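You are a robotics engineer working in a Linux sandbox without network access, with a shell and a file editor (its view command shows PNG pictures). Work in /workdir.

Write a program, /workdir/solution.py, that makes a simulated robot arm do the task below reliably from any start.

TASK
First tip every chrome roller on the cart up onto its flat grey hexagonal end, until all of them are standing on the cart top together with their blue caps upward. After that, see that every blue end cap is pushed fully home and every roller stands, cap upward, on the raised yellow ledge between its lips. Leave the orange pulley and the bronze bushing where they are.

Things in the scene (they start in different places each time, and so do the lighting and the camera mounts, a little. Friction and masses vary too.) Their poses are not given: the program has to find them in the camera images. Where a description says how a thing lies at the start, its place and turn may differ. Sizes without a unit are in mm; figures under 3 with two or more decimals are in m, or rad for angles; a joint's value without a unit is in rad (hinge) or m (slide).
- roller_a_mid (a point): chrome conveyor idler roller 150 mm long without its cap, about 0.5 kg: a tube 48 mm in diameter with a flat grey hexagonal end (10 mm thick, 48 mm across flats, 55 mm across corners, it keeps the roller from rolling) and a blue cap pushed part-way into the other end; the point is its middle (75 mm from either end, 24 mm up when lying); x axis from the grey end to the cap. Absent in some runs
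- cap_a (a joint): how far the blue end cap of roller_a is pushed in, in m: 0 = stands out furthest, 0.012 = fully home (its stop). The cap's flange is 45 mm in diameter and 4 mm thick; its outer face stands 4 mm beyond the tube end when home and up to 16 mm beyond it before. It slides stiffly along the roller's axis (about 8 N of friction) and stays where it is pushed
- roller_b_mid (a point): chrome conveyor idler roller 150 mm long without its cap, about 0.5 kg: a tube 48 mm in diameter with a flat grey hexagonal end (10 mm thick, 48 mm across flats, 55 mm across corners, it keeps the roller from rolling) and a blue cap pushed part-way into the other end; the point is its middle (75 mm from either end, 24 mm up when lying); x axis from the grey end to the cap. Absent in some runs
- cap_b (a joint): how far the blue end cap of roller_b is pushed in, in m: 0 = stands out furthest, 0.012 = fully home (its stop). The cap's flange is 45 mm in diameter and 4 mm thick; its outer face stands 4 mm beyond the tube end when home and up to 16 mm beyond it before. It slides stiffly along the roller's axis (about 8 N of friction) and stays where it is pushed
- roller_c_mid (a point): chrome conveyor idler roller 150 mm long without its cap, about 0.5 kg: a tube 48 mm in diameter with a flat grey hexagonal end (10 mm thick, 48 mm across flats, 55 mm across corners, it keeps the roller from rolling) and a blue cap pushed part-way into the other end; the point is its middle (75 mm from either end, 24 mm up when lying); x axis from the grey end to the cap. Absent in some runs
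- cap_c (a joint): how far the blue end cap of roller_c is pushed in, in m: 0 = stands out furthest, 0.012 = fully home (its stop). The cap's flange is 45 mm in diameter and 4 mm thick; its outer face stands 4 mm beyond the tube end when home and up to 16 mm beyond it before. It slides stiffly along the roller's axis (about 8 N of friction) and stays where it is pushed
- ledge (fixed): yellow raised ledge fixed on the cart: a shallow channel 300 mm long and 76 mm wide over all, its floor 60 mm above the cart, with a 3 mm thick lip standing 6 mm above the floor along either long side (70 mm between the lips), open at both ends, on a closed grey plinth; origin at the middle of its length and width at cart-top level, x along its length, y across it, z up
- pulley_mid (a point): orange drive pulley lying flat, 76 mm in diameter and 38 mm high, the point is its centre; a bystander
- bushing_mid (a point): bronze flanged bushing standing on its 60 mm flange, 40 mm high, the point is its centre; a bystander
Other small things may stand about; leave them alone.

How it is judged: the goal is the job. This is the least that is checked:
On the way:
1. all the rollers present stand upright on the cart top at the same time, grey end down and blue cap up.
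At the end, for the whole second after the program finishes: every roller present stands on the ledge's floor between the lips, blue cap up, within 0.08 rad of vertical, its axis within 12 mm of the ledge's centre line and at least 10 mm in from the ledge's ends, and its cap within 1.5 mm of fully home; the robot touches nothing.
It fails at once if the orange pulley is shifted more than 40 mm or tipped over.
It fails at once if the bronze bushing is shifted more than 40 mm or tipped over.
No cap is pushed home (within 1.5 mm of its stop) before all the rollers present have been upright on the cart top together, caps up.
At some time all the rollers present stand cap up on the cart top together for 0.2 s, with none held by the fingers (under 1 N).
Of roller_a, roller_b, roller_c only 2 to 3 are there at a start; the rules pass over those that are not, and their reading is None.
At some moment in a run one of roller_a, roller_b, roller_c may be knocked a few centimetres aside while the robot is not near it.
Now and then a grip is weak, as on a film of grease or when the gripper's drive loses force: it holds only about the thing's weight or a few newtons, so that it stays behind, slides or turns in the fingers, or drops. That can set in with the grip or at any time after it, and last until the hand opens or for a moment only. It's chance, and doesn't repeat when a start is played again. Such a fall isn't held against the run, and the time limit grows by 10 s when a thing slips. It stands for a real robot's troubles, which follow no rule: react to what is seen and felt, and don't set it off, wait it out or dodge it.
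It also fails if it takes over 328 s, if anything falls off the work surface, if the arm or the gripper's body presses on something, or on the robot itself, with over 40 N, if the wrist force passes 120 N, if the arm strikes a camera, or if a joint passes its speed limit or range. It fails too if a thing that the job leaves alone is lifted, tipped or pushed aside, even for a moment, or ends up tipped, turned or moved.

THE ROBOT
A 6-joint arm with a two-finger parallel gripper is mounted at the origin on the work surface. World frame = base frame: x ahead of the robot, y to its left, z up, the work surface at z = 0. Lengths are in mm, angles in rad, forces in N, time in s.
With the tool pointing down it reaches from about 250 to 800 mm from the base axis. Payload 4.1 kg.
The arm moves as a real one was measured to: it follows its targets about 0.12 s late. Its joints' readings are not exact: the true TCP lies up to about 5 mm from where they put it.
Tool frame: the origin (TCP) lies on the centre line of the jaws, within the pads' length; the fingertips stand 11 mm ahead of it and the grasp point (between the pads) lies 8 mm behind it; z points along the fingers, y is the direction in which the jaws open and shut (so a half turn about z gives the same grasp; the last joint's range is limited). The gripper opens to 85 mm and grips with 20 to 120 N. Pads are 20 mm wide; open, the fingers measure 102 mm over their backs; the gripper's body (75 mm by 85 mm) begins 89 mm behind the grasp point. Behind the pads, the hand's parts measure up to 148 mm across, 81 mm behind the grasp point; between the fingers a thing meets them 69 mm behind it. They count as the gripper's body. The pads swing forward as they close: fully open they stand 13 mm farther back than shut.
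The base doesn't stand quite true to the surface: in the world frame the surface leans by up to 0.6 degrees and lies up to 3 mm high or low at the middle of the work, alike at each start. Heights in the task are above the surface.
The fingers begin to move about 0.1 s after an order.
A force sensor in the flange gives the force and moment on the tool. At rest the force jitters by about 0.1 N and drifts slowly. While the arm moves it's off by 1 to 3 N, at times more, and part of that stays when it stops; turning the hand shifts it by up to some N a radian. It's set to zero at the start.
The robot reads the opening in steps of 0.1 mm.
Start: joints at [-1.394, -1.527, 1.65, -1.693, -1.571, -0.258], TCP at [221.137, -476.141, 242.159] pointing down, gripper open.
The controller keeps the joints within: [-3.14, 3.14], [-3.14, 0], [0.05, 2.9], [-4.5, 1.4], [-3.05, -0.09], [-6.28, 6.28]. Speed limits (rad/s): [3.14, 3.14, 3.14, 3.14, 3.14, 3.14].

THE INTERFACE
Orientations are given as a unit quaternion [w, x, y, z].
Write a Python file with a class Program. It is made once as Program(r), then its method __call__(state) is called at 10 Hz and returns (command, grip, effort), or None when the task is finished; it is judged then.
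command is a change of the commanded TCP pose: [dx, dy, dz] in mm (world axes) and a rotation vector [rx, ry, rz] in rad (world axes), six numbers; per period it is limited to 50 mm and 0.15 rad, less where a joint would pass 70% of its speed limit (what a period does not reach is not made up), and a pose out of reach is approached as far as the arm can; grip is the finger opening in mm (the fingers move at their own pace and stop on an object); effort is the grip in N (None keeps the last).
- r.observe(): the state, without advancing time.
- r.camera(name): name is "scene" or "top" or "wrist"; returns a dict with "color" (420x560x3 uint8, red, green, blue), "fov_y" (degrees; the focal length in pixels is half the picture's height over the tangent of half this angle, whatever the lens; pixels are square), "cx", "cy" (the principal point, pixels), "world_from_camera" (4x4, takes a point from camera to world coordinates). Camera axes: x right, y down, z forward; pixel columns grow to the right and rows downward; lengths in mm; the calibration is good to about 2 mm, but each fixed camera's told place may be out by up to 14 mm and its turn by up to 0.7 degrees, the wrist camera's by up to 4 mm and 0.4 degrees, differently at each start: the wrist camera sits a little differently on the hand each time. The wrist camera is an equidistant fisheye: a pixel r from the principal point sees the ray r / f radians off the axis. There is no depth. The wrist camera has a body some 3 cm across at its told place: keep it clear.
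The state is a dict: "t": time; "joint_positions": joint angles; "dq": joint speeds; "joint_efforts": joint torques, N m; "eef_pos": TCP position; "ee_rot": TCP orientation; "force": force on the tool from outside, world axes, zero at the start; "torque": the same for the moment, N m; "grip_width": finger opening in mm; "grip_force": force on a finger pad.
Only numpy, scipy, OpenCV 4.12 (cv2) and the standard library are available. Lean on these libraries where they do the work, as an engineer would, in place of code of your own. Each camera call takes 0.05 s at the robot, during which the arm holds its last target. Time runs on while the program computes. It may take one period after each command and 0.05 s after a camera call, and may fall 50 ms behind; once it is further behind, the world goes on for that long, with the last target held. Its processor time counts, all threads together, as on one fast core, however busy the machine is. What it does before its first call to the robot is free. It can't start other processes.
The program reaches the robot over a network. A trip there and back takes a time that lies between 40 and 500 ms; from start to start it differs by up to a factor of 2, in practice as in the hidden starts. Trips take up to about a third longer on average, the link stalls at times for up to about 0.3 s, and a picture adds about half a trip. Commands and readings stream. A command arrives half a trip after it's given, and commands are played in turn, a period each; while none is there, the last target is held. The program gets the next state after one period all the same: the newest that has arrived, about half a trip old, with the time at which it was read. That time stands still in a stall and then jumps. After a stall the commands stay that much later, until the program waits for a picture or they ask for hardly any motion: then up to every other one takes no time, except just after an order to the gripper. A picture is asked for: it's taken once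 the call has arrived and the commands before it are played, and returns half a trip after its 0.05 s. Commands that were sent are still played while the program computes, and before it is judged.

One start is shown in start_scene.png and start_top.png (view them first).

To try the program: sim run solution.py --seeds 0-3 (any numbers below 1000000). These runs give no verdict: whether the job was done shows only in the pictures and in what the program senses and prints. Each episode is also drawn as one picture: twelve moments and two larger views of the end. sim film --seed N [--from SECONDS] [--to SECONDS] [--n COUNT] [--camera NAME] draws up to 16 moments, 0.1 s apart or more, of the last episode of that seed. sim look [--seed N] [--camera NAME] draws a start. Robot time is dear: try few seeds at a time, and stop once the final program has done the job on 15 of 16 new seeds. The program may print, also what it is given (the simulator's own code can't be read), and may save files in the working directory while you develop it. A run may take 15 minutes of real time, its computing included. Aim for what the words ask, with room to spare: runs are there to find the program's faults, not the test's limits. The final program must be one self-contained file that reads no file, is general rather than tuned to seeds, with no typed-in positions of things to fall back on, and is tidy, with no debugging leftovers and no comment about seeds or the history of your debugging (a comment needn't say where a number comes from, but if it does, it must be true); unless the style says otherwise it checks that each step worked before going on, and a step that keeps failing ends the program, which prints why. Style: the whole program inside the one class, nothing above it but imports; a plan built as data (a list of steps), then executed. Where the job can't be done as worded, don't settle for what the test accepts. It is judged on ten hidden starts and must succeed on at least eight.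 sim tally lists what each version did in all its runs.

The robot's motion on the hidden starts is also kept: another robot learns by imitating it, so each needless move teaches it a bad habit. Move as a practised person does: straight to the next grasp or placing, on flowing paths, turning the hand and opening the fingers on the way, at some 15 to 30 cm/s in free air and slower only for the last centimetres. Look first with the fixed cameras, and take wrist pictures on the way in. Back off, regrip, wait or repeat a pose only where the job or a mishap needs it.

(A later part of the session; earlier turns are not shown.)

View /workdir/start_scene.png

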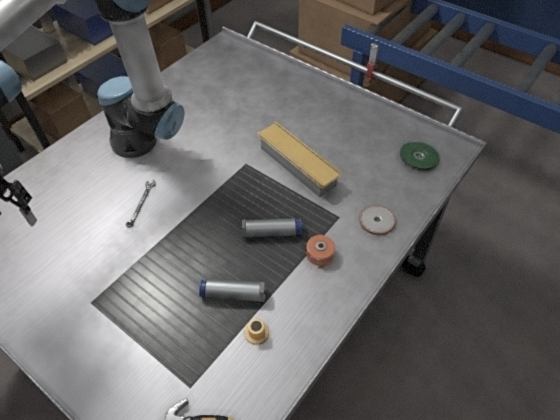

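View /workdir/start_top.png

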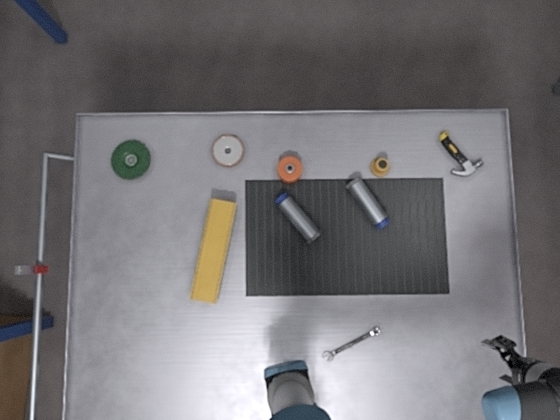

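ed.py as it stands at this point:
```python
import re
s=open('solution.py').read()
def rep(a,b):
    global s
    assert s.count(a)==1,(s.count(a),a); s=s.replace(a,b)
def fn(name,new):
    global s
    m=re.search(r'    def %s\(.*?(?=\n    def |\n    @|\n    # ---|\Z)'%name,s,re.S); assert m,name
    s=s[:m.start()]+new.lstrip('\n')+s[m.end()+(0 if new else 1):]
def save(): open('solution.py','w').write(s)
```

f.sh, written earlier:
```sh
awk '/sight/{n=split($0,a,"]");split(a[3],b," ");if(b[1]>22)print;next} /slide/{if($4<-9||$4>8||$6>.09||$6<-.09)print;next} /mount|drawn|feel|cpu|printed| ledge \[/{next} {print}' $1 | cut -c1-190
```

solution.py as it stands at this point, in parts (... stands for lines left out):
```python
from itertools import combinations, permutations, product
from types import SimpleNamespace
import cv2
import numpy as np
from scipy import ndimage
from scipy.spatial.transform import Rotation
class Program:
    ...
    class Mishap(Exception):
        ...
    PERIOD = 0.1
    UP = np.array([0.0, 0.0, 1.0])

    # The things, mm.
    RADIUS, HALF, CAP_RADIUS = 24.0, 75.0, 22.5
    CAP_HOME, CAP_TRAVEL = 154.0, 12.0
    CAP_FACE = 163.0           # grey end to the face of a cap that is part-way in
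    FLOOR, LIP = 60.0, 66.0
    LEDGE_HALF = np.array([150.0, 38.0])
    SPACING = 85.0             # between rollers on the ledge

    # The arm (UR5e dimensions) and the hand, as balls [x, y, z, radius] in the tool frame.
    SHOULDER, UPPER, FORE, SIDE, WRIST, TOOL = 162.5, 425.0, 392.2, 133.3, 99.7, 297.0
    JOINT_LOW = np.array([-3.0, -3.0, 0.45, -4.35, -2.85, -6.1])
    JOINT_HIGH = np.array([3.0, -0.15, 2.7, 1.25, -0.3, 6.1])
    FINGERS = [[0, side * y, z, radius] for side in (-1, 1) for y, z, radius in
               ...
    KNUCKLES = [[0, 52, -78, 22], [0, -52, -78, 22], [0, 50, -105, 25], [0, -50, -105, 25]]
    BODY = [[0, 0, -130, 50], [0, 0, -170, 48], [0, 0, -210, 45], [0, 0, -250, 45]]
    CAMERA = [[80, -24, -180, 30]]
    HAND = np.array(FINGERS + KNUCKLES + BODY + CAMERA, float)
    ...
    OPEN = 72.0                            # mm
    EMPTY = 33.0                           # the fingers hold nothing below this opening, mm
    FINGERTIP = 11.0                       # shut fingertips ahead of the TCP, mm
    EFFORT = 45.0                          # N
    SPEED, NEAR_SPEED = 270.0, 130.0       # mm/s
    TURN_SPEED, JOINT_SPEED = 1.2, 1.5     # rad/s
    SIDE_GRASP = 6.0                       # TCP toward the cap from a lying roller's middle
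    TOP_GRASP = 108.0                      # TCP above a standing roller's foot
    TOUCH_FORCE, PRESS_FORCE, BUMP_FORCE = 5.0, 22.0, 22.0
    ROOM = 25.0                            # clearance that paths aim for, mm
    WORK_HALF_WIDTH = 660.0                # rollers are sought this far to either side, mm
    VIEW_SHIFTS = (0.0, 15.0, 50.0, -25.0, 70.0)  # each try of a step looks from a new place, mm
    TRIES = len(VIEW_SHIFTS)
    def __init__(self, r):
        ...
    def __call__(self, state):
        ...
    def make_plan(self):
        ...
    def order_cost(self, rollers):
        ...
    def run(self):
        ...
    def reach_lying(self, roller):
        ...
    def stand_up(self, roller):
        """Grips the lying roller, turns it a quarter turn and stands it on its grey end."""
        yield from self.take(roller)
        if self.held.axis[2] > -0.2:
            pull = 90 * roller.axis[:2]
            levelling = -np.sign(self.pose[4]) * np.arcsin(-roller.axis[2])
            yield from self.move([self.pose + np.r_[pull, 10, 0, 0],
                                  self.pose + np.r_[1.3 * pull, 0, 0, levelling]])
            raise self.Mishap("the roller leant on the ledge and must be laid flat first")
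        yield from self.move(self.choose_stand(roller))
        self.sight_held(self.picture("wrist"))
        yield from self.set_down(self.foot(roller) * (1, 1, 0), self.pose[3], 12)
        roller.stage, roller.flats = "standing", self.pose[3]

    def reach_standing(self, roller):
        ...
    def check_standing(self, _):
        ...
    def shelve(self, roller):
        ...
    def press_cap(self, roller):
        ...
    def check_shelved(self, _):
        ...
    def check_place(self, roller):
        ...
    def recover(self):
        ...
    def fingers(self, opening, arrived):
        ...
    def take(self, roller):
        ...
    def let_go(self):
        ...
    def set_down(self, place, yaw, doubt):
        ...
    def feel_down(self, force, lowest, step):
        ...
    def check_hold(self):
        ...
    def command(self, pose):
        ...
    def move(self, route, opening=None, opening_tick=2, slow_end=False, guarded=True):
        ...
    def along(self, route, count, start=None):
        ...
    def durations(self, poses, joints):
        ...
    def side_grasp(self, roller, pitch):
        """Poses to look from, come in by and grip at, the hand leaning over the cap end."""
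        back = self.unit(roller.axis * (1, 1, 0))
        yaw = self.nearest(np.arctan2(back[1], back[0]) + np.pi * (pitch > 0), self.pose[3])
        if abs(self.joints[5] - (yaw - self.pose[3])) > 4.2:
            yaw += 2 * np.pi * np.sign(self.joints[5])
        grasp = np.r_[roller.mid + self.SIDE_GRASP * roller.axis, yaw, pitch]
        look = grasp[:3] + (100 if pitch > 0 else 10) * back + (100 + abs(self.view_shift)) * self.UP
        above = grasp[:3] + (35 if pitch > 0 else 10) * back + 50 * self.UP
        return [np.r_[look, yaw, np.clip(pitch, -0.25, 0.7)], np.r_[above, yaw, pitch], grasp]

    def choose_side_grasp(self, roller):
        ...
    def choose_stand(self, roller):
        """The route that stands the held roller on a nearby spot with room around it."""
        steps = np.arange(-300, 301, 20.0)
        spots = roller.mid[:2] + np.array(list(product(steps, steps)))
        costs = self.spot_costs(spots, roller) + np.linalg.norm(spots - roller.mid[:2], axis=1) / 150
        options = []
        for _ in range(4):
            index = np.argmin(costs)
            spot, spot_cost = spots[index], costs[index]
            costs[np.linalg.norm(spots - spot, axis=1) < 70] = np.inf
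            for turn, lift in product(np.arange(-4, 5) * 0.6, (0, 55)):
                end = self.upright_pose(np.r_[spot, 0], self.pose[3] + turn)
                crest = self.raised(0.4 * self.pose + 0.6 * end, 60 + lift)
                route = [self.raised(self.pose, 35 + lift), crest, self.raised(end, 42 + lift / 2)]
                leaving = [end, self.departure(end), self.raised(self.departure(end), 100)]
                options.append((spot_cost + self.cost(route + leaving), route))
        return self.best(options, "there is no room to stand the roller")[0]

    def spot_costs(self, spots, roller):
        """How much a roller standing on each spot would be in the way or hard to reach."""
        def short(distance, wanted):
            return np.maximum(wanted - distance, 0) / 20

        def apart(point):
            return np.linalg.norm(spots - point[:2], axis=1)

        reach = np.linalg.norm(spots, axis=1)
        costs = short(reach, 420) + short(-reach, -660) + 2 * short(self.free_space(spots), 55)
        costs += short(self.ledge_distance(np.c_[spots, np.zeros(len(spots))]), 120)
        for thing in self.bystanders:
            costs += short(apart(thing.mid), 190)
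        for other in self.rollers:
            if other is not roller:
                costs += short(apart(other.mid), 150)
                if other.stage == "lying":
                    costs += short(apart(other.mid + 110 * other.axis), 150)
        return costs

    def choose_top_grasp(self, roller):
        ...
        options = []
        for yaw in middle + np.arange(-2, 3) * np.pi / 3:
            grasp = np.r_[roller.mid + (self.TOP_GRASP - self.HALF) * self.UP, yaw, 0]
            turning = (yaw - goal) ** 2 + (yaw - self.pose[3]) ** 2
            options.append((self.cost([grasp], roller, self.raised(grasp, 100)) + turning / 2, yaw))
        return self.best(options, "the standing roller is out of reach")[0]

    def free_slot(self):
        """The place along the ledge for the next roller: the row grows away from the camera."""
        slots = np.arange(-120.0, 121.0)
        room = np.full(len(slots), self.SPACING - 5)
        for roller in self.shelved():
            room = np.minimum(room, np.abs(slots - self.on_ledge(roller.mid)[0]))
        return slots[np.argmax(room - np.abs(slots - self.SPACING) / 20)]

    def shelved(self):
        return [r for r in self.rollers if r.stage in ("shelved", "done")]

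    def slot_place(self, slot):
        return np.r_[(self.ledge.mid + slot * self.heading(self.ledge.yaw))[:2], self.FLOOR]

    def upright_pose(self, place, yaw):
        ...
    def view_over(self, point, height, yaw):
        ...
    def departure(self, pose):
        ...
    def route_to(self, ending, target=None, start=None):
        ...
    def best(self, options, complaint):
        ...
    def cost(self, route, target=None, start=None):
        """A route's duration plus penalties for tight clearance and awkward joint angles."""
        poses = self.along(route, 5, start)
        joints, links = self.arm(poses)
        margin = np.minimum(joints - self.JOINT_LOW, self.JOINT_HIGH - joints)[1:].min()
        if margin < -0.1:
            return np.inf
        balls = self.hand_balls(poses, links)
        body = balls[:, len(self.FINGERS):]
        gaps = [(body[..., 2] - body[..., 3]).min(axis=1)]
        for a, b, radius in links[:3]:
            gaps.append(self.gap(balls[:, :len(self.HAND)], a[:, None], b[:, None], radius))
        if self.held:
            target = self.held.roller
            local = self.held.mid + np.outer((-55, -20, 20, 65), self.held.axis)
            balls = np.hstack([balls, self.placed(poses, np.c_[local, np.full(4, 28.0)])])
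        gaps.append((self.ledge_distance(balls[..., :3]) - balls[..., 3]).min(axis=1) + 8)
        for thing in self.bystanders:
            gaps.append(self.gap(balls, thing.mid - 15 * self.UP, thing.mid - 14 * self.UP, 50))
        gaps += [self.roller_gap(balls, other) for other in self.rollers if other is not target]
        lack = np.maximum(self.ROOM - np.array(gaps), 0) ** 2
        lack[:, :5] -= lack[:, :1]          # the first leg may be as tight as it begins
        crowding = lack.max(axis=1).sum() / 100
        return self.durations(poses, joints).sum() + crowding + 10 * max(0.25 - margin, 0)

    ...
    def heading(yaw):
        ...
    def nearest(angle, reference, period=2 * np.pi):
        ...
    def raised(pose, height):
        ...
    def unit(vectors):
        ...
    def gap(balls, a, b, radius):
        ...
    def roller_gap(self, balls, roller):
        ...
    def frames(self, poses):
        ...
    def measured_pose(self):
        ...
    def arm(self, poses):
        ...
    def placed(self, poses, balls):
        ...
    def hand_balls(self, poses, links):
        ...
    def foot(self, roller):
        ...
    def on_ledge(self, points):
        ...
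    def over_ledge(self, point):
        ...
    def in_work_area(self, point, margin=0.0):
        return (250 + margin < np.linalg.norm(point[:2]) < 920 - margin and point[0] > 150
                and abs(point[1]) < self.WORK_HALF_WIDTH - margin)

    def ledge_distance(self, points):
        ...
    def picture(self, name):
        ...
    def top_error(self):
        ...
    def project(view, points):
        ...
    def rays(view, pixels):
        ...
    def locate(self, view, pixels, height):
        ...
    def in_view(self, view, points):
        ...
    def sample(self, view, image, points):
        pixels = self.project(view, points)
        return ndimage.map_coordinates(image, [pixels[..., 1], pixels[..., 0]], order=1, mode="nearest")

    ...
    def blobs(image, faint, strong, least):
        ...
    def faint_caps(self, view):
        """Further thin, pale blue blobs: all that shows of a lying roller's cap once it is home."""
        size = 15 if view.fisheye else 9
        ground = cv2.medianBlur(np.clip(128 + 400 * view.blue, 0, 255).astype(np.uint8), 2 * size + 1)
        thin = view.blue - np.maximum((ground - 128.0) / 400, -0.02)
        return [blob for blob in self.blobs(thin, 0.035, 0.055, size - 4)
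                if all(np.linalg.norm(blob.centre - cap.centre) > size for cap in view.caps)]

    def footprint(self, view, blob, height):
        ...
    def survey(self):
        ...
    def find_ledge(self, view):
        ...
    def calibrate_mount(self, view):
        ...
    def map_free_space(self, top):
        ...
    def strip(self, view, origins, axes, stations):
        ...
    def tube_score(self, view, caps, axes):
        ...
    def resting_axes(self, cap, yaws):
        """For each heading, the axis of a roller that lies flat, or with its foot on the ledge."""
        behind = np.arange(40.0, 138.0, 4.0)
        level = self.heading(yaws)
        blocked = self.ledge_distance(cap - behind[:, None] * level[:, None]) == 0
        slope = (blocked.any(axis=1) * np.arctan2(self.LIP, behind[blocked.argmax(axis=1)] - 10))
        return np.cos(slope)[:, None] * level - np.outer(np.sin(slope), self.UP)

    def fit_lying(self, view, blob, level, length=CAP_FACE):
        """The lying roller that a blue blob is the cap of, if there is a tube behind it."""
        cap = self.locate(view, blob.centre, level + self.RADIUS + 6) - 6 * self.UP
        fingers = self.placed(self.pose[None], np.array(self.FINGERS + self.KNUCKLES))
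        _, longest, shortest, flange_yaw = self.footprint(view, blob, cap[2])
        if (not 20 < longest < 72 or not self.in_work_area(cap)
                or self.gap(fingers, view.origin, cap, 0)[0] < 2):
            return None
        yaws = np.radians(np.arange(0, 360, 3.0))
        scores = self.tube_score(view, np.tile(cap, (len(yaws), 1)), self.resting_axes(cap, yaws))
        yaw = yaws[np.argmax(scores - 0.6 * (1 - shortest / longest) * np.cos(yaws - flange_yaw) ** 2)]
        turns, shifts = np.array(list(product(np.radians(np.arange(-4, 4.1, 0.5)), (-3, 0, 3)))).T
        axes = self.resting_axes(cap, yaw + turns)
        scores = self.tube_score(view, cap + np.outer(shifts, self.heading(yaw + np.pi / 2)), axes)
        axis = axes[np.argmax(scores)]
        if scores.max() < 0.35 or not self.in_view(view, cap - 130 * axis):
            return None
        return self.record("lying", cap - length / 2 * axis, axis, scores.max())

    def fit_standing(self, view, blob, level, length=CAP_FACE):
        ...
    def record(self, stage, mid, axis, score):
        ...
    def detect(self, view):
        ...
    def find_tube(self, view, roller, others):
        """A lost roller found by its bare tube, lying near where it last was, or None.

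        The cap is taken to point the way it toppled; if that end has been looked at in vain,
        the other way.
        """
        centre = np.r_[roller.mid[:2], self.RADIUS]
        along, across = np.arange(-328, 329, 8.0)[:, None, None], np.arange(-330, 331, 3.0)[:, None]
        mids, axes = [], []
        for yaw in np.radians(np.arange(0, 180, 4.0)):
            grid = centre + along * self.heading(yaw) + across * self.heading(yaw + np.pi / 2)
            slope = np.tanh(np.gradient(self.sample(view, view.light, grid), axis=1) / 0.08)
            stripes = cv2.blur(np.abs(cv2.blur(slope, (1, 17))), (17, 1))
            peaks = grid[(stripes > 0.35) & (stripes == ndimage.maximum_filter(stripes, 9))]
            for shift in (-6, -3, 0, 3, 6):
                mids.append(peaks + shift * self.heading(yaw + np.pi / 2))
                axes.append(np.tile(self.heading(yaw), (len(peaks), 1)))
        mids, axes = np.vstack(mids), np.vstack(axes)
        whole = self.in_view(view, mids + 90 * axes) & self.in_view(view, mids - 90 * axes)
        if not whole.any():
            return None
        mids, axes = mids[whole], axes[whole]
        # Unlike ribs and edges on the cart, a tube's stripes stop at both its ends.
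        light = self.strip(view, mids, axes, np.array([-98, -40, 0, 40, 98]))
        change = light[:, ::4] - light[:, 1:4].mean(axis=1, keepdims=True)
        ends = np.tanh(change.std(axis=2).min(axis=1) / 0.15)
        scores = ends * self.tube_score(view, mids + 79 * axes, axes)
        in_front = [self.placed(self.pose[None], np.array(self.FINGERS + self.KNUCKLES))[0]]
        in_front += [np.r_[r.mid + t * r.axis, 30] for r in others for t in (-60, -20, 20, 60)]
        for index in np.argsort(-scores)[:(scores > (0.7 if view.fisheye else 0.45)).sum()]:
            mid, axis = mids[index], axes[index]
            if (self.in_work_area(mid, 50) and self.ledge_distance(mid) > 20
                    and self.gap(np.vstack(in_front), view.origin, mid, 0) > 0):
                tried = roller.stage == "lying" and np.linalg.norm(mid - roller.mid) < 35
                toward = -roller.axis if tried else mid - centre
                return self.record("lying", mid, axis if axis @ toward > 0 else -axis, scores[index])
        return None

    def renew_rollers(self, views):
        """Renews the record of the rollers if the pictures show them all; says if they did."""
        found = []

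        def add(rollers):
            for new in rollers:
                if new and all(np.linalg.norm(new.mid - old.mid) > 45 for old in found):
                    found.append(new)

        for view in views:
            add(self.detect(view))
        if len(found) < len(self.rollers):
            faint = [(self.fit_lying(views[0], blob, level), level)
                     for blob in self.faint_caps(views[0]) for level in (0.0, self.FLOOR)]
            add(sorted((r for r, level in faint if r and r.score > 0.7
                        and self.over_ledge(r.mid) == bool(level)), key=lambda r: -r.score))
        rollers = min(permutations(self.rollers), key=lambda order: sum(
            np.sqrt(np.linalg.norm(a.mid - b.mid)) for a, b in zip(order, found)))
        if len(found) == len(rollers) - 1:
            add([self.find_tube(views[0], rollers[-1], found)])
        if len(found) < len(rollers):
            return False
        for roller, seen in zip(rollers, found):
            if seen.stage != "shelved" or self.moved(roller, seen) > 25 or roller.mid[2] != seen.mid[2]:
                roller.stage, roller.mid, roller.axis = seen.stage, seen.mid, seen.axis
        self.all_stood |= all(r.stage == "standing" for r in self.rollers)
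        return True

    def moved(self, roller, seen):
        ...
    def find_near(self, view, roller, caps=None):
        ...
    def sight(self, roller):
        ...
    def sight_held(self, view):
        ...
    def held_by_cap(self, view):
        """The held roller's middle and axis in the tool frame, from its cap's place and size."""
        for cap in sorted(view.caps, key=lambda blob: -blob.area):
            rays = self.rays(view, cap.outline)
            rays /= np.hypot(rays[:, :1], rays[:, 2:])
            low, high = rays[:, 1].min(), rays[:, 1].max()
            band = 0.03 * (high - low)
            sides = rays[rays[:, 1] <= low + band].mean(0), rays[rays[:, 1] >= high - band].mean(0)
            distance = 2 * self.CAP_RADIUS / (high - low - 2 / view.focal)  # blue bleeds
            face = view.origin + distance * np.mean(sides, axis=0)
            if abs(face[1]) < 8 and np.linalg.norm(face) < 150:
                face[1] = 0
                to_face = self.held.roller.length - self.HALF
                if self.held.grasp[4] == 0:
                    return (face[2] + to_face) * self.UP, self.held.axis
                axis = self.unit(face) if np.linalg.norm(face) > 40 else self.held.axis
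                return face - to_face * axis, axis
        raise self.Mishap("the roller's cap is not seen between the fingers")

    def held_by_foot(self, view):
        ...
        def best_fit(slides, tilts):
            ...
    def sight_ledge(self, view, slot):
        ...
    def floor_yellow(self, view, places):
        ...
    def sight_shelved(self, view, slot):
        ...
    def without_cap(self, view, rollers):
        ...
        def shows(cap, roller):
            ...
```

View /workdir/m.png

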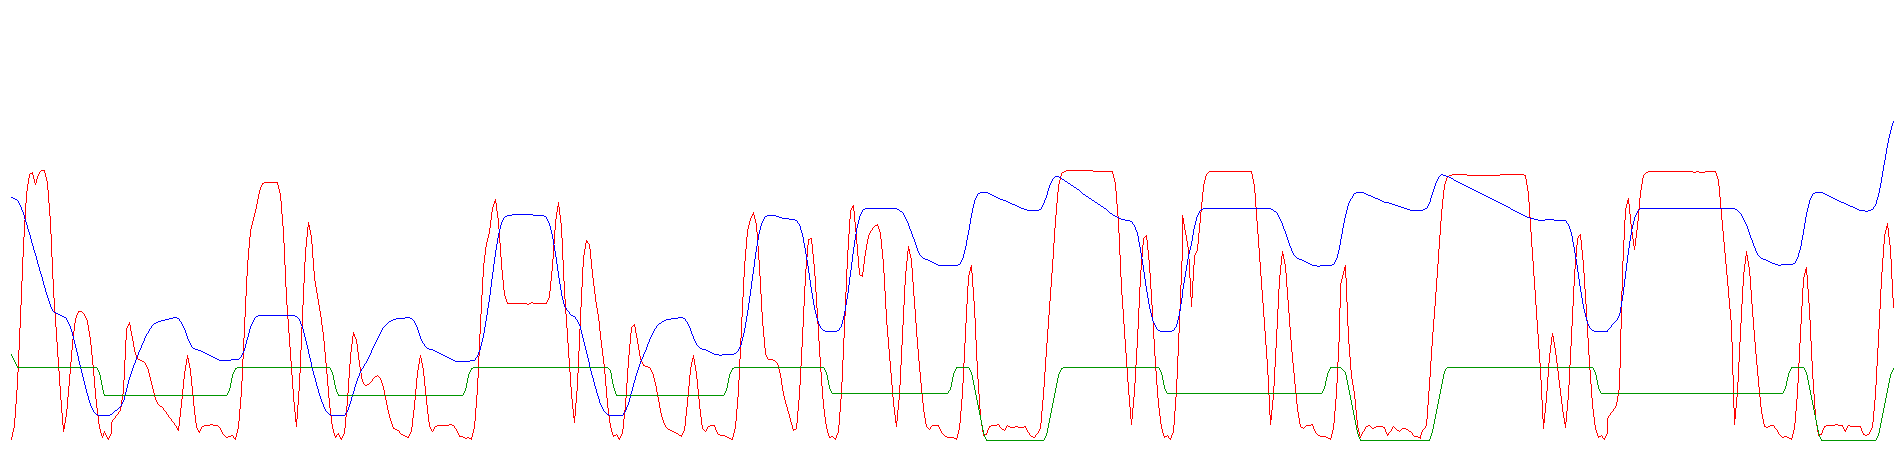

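```bash
cd /workdir; cat > e9.py <<'E'
from ed import *
rep("SPACING = 85.0 ","SPACING = 76.0 ")
fn("free_slot",'''
    def free_slot(self):
        """The next place in a row centred on the ledge, filled from the camera's side."""
        slots = np.arange(-120.0, 121.0)
        first = self.SPACING * (len(self.rollers) - 1) / 2
        room = np.full(len(slots), self.SPACING)
        for roller in self.shelved():
            room = np.minimum(room, np.abs(slots - self.on_ledge(roller.mid)[0]))
        return slots[np.argmax(room - np.abs(slots - first) / 20)]
''')
rep("point[0] > 150","point[0] > 60")
rep('''        if self.held.axis[2] > -0.2:
''','''        if self.held.axis[2] > -0.2:  # standing it up would take a nearly level hand
''')
rep('''        look = grasp[:3] + (100 if pitch > 0 else 10) * back + (100 + abs(self.view_shift)) * self.UP
        above = grasp[:3] + (35 if pitch > 0 else 10) * back + 50 * self.UP
''','''        far, near = (100, 35) if pitch > 0 else (10, 10)
        look = grasp[:3] + far * back + (100 + abs(self.view_shift)) * self.UP
        above = grasp[:3] + near * back + 50 * self.UP
''')
rep("costs = self.spot_costs(spots, roller) + np.linalg.norm(spots - roller.mid[:2], axis=1) / 150","costs = self.spot_costs(spots, roller)")
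rep("        for thing in self.bystanders:\n            costs +=","        costs += apart(roller.mid) / 150\n        for thing in self.bystanders:\n            costs +=")
rep("would be in the way or hard to reach","would be in the way, far or hard to reach")
rep("""        pixels = self.project(view, points)
        return ndimage.map_coordinates(image, [pixels[..., 1], pixels[..., 0]], order=1, mode="nearest")""","""        columns, rows = np.moveaxis(self.project(view, points), -1, 0)
        return ndimage.map_coordinates(image, [rows, columns], order=1, mode="nearest")""")
rep("        ground = cv2.medianBlur(np.clip(128 + 400 * view.blue, 0, 255).astype(np.uint8), 2 * size + 1)","        scaled = np.clip(128 + 400 * view.blue, 0, 255).astype(np.uint8)\n        ground = cv2.medianBlur(scaled, 2 * size + 1)")
rep("        yaw = yaws[np.argmax(scores - 0.6 * (1 - shortest / longest) * np.cos(yaws - flange_yaw) ** 2)]","        askew = (1 - shortest / longest) * np.cos(yaws - flange_yaw) ** 2\n        yaw = yaws[np.argmax(scores - 0.6 * askew)]")
rep("""                return self.record("lying", mid, axis if axis @ toward > 0 else -axis, scores[index])""","""                axis = axis if axis @ toward > 0 else -axis
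                return self.record("lying", mid, axis, scores[index])""")
rep("""            if seen.stage != "shelved" or self.moved(roller, seen) > 25 or roller.mid[2] != seen.mid[2]:""","""            in_place = self.moved(roller, seen) < 25 and roller.mid[2] == seen.mid[2]
            if not (in_place and seen.stage == "shelved"):""")
rep("slope = (blocked.any(axis=1) * np.arctan2(self.LIP, behind[blocked.argmax(axis=1)] - 10))","slope = blocked.any(axis=1) * np.arctan2(self.LIP, behind[blocked.argmax(axis=1)] - 10)")
rep("            distance = 2 * self.CAP_RADIUS / (high - low - 2 / view.focal)  # blue bleeds","            # The blue spreads about a pixel beyond either side of the cap.\n            distance = 2 * self.CAP_RADIUS / (high - low - 2 / view.focal)")
save()
E
python3 e9.py; python3 off.py | awk -F'[][]' '{n=split($4,a,",");printf "%d ",n}'; echo; sim run solution.py --seeds 100-107 | tee v1.txt | grep -v -e printed -e drawn
cat > ends.py <<'E'
import sys,re,cv2,numpy as np
o=[]
for s,f in re.findall(r'seed (\d+) drawn, picture: (\S+)',open(sys.argv[1]).read()):
    im=cv2.resize(cv2.imread(f)[675:],None,fx=.8,fy=.8);cv2.putText(im,s,(5,50),0,1,(0,255,0),2);o.append(im)
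o+=[o[0]*0]*(len(o)%2)
cv2.imwrite('m.png',np.vstack([np.hstack(o[i:i+2]) for i in range(0,len(o),2)]))
E
python3 ends.py v1.txt
```

View /workdir/m.png

```text
3 2 3 3 3 2 2 3 3 3 3 3 3 3 3 2 3 3 3 2 2 2 2 3 3 3 3 3 3 2 3 2 2 2 2 2 2 3 2 3 3 2 2 2 3 2 2 3 3 2 3 2 2 3 3 3 2 3 3 3 1 
seed 100: ran (61.55 s, 0.07 s of it while the program computed)
  peaks (forces smoothed over 0.04 s; joint_speed as a share of its limit): {'wrist_N': 34.58, 'joint_speed': 0.39}
    Done: 3 rollers stand on the ledge with their caps home.
seed 101: ran (44.41 s, 0.12 s of it while the program computed)
  peaks (forces smoothed over 0.04 s; joint_speed as a share of its limit): {'wrist_N': 39.08, 'joint_speed': 0.46}
    Done: 2 rollers stand on the ledge with their caps home.
seed 102: ran (46.0 s)
  peaks (forces smoothed over 0.04 s; joint_speed as a share of its limit): {'wrist_N': 42.28, 'joint_speed': 0.4}
    12.4 s, stand_up: the roller slipped out of the fingers
    Done: 2 rollers stand on the ledge with their caps home.
seed 103: ran (44.12 s, 0.05 s of it while the program computed)
  peaks (forces smoothed over 0.04 s; joint_speed as a share of its limit): {'wrist_N': 34.84, 'joint_speed': 0.46}
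    Done: 2 rollers stand on the ledge with their caps home.
seed 104: ran (41.59 s, 0.05 s of it while the program computed)
  peaks (forces smoothed over 0.04 s; joint_speed as a share of its limit): {'wrist_N': 37.76, 'joint_speed': 0.43}
    Done: 2 rollers stand on the ledge with their caps home.
seed 105: ran (41.07 s, 0.05 s of it while the program computed)
  peaks (forces smoothed over 0.04 s; joint_speed as a share of its limit): {'wrist_N': 42.78, 'joint_speed': 0.48}
    Done: 2 rollers stand on the ledge with their caps home.
seed 106: ran (47.61 s, 0.06 s of it while the program computed)
  peaks (forces smoothed over 0.04 s; joint_speed as a share of its limit): {'wrist_N': 50.87, 'joint_speed': 0.47}
    5.0 s, stand_up: the roller slipped out of the fingers
    Done: 2 rollers stand on the ledge with their caps home.
seed 107: ran (42.33 s, 0.06 s of it while the program computed)
  peaks (forces smoothed over 0.04 s; joint_speed as a share of its limit): {'wrist_N': 39.31, 'joint_speed': 0.39}
    Done: 2 rollers stand on the ledge with their caps home.
8 run
```

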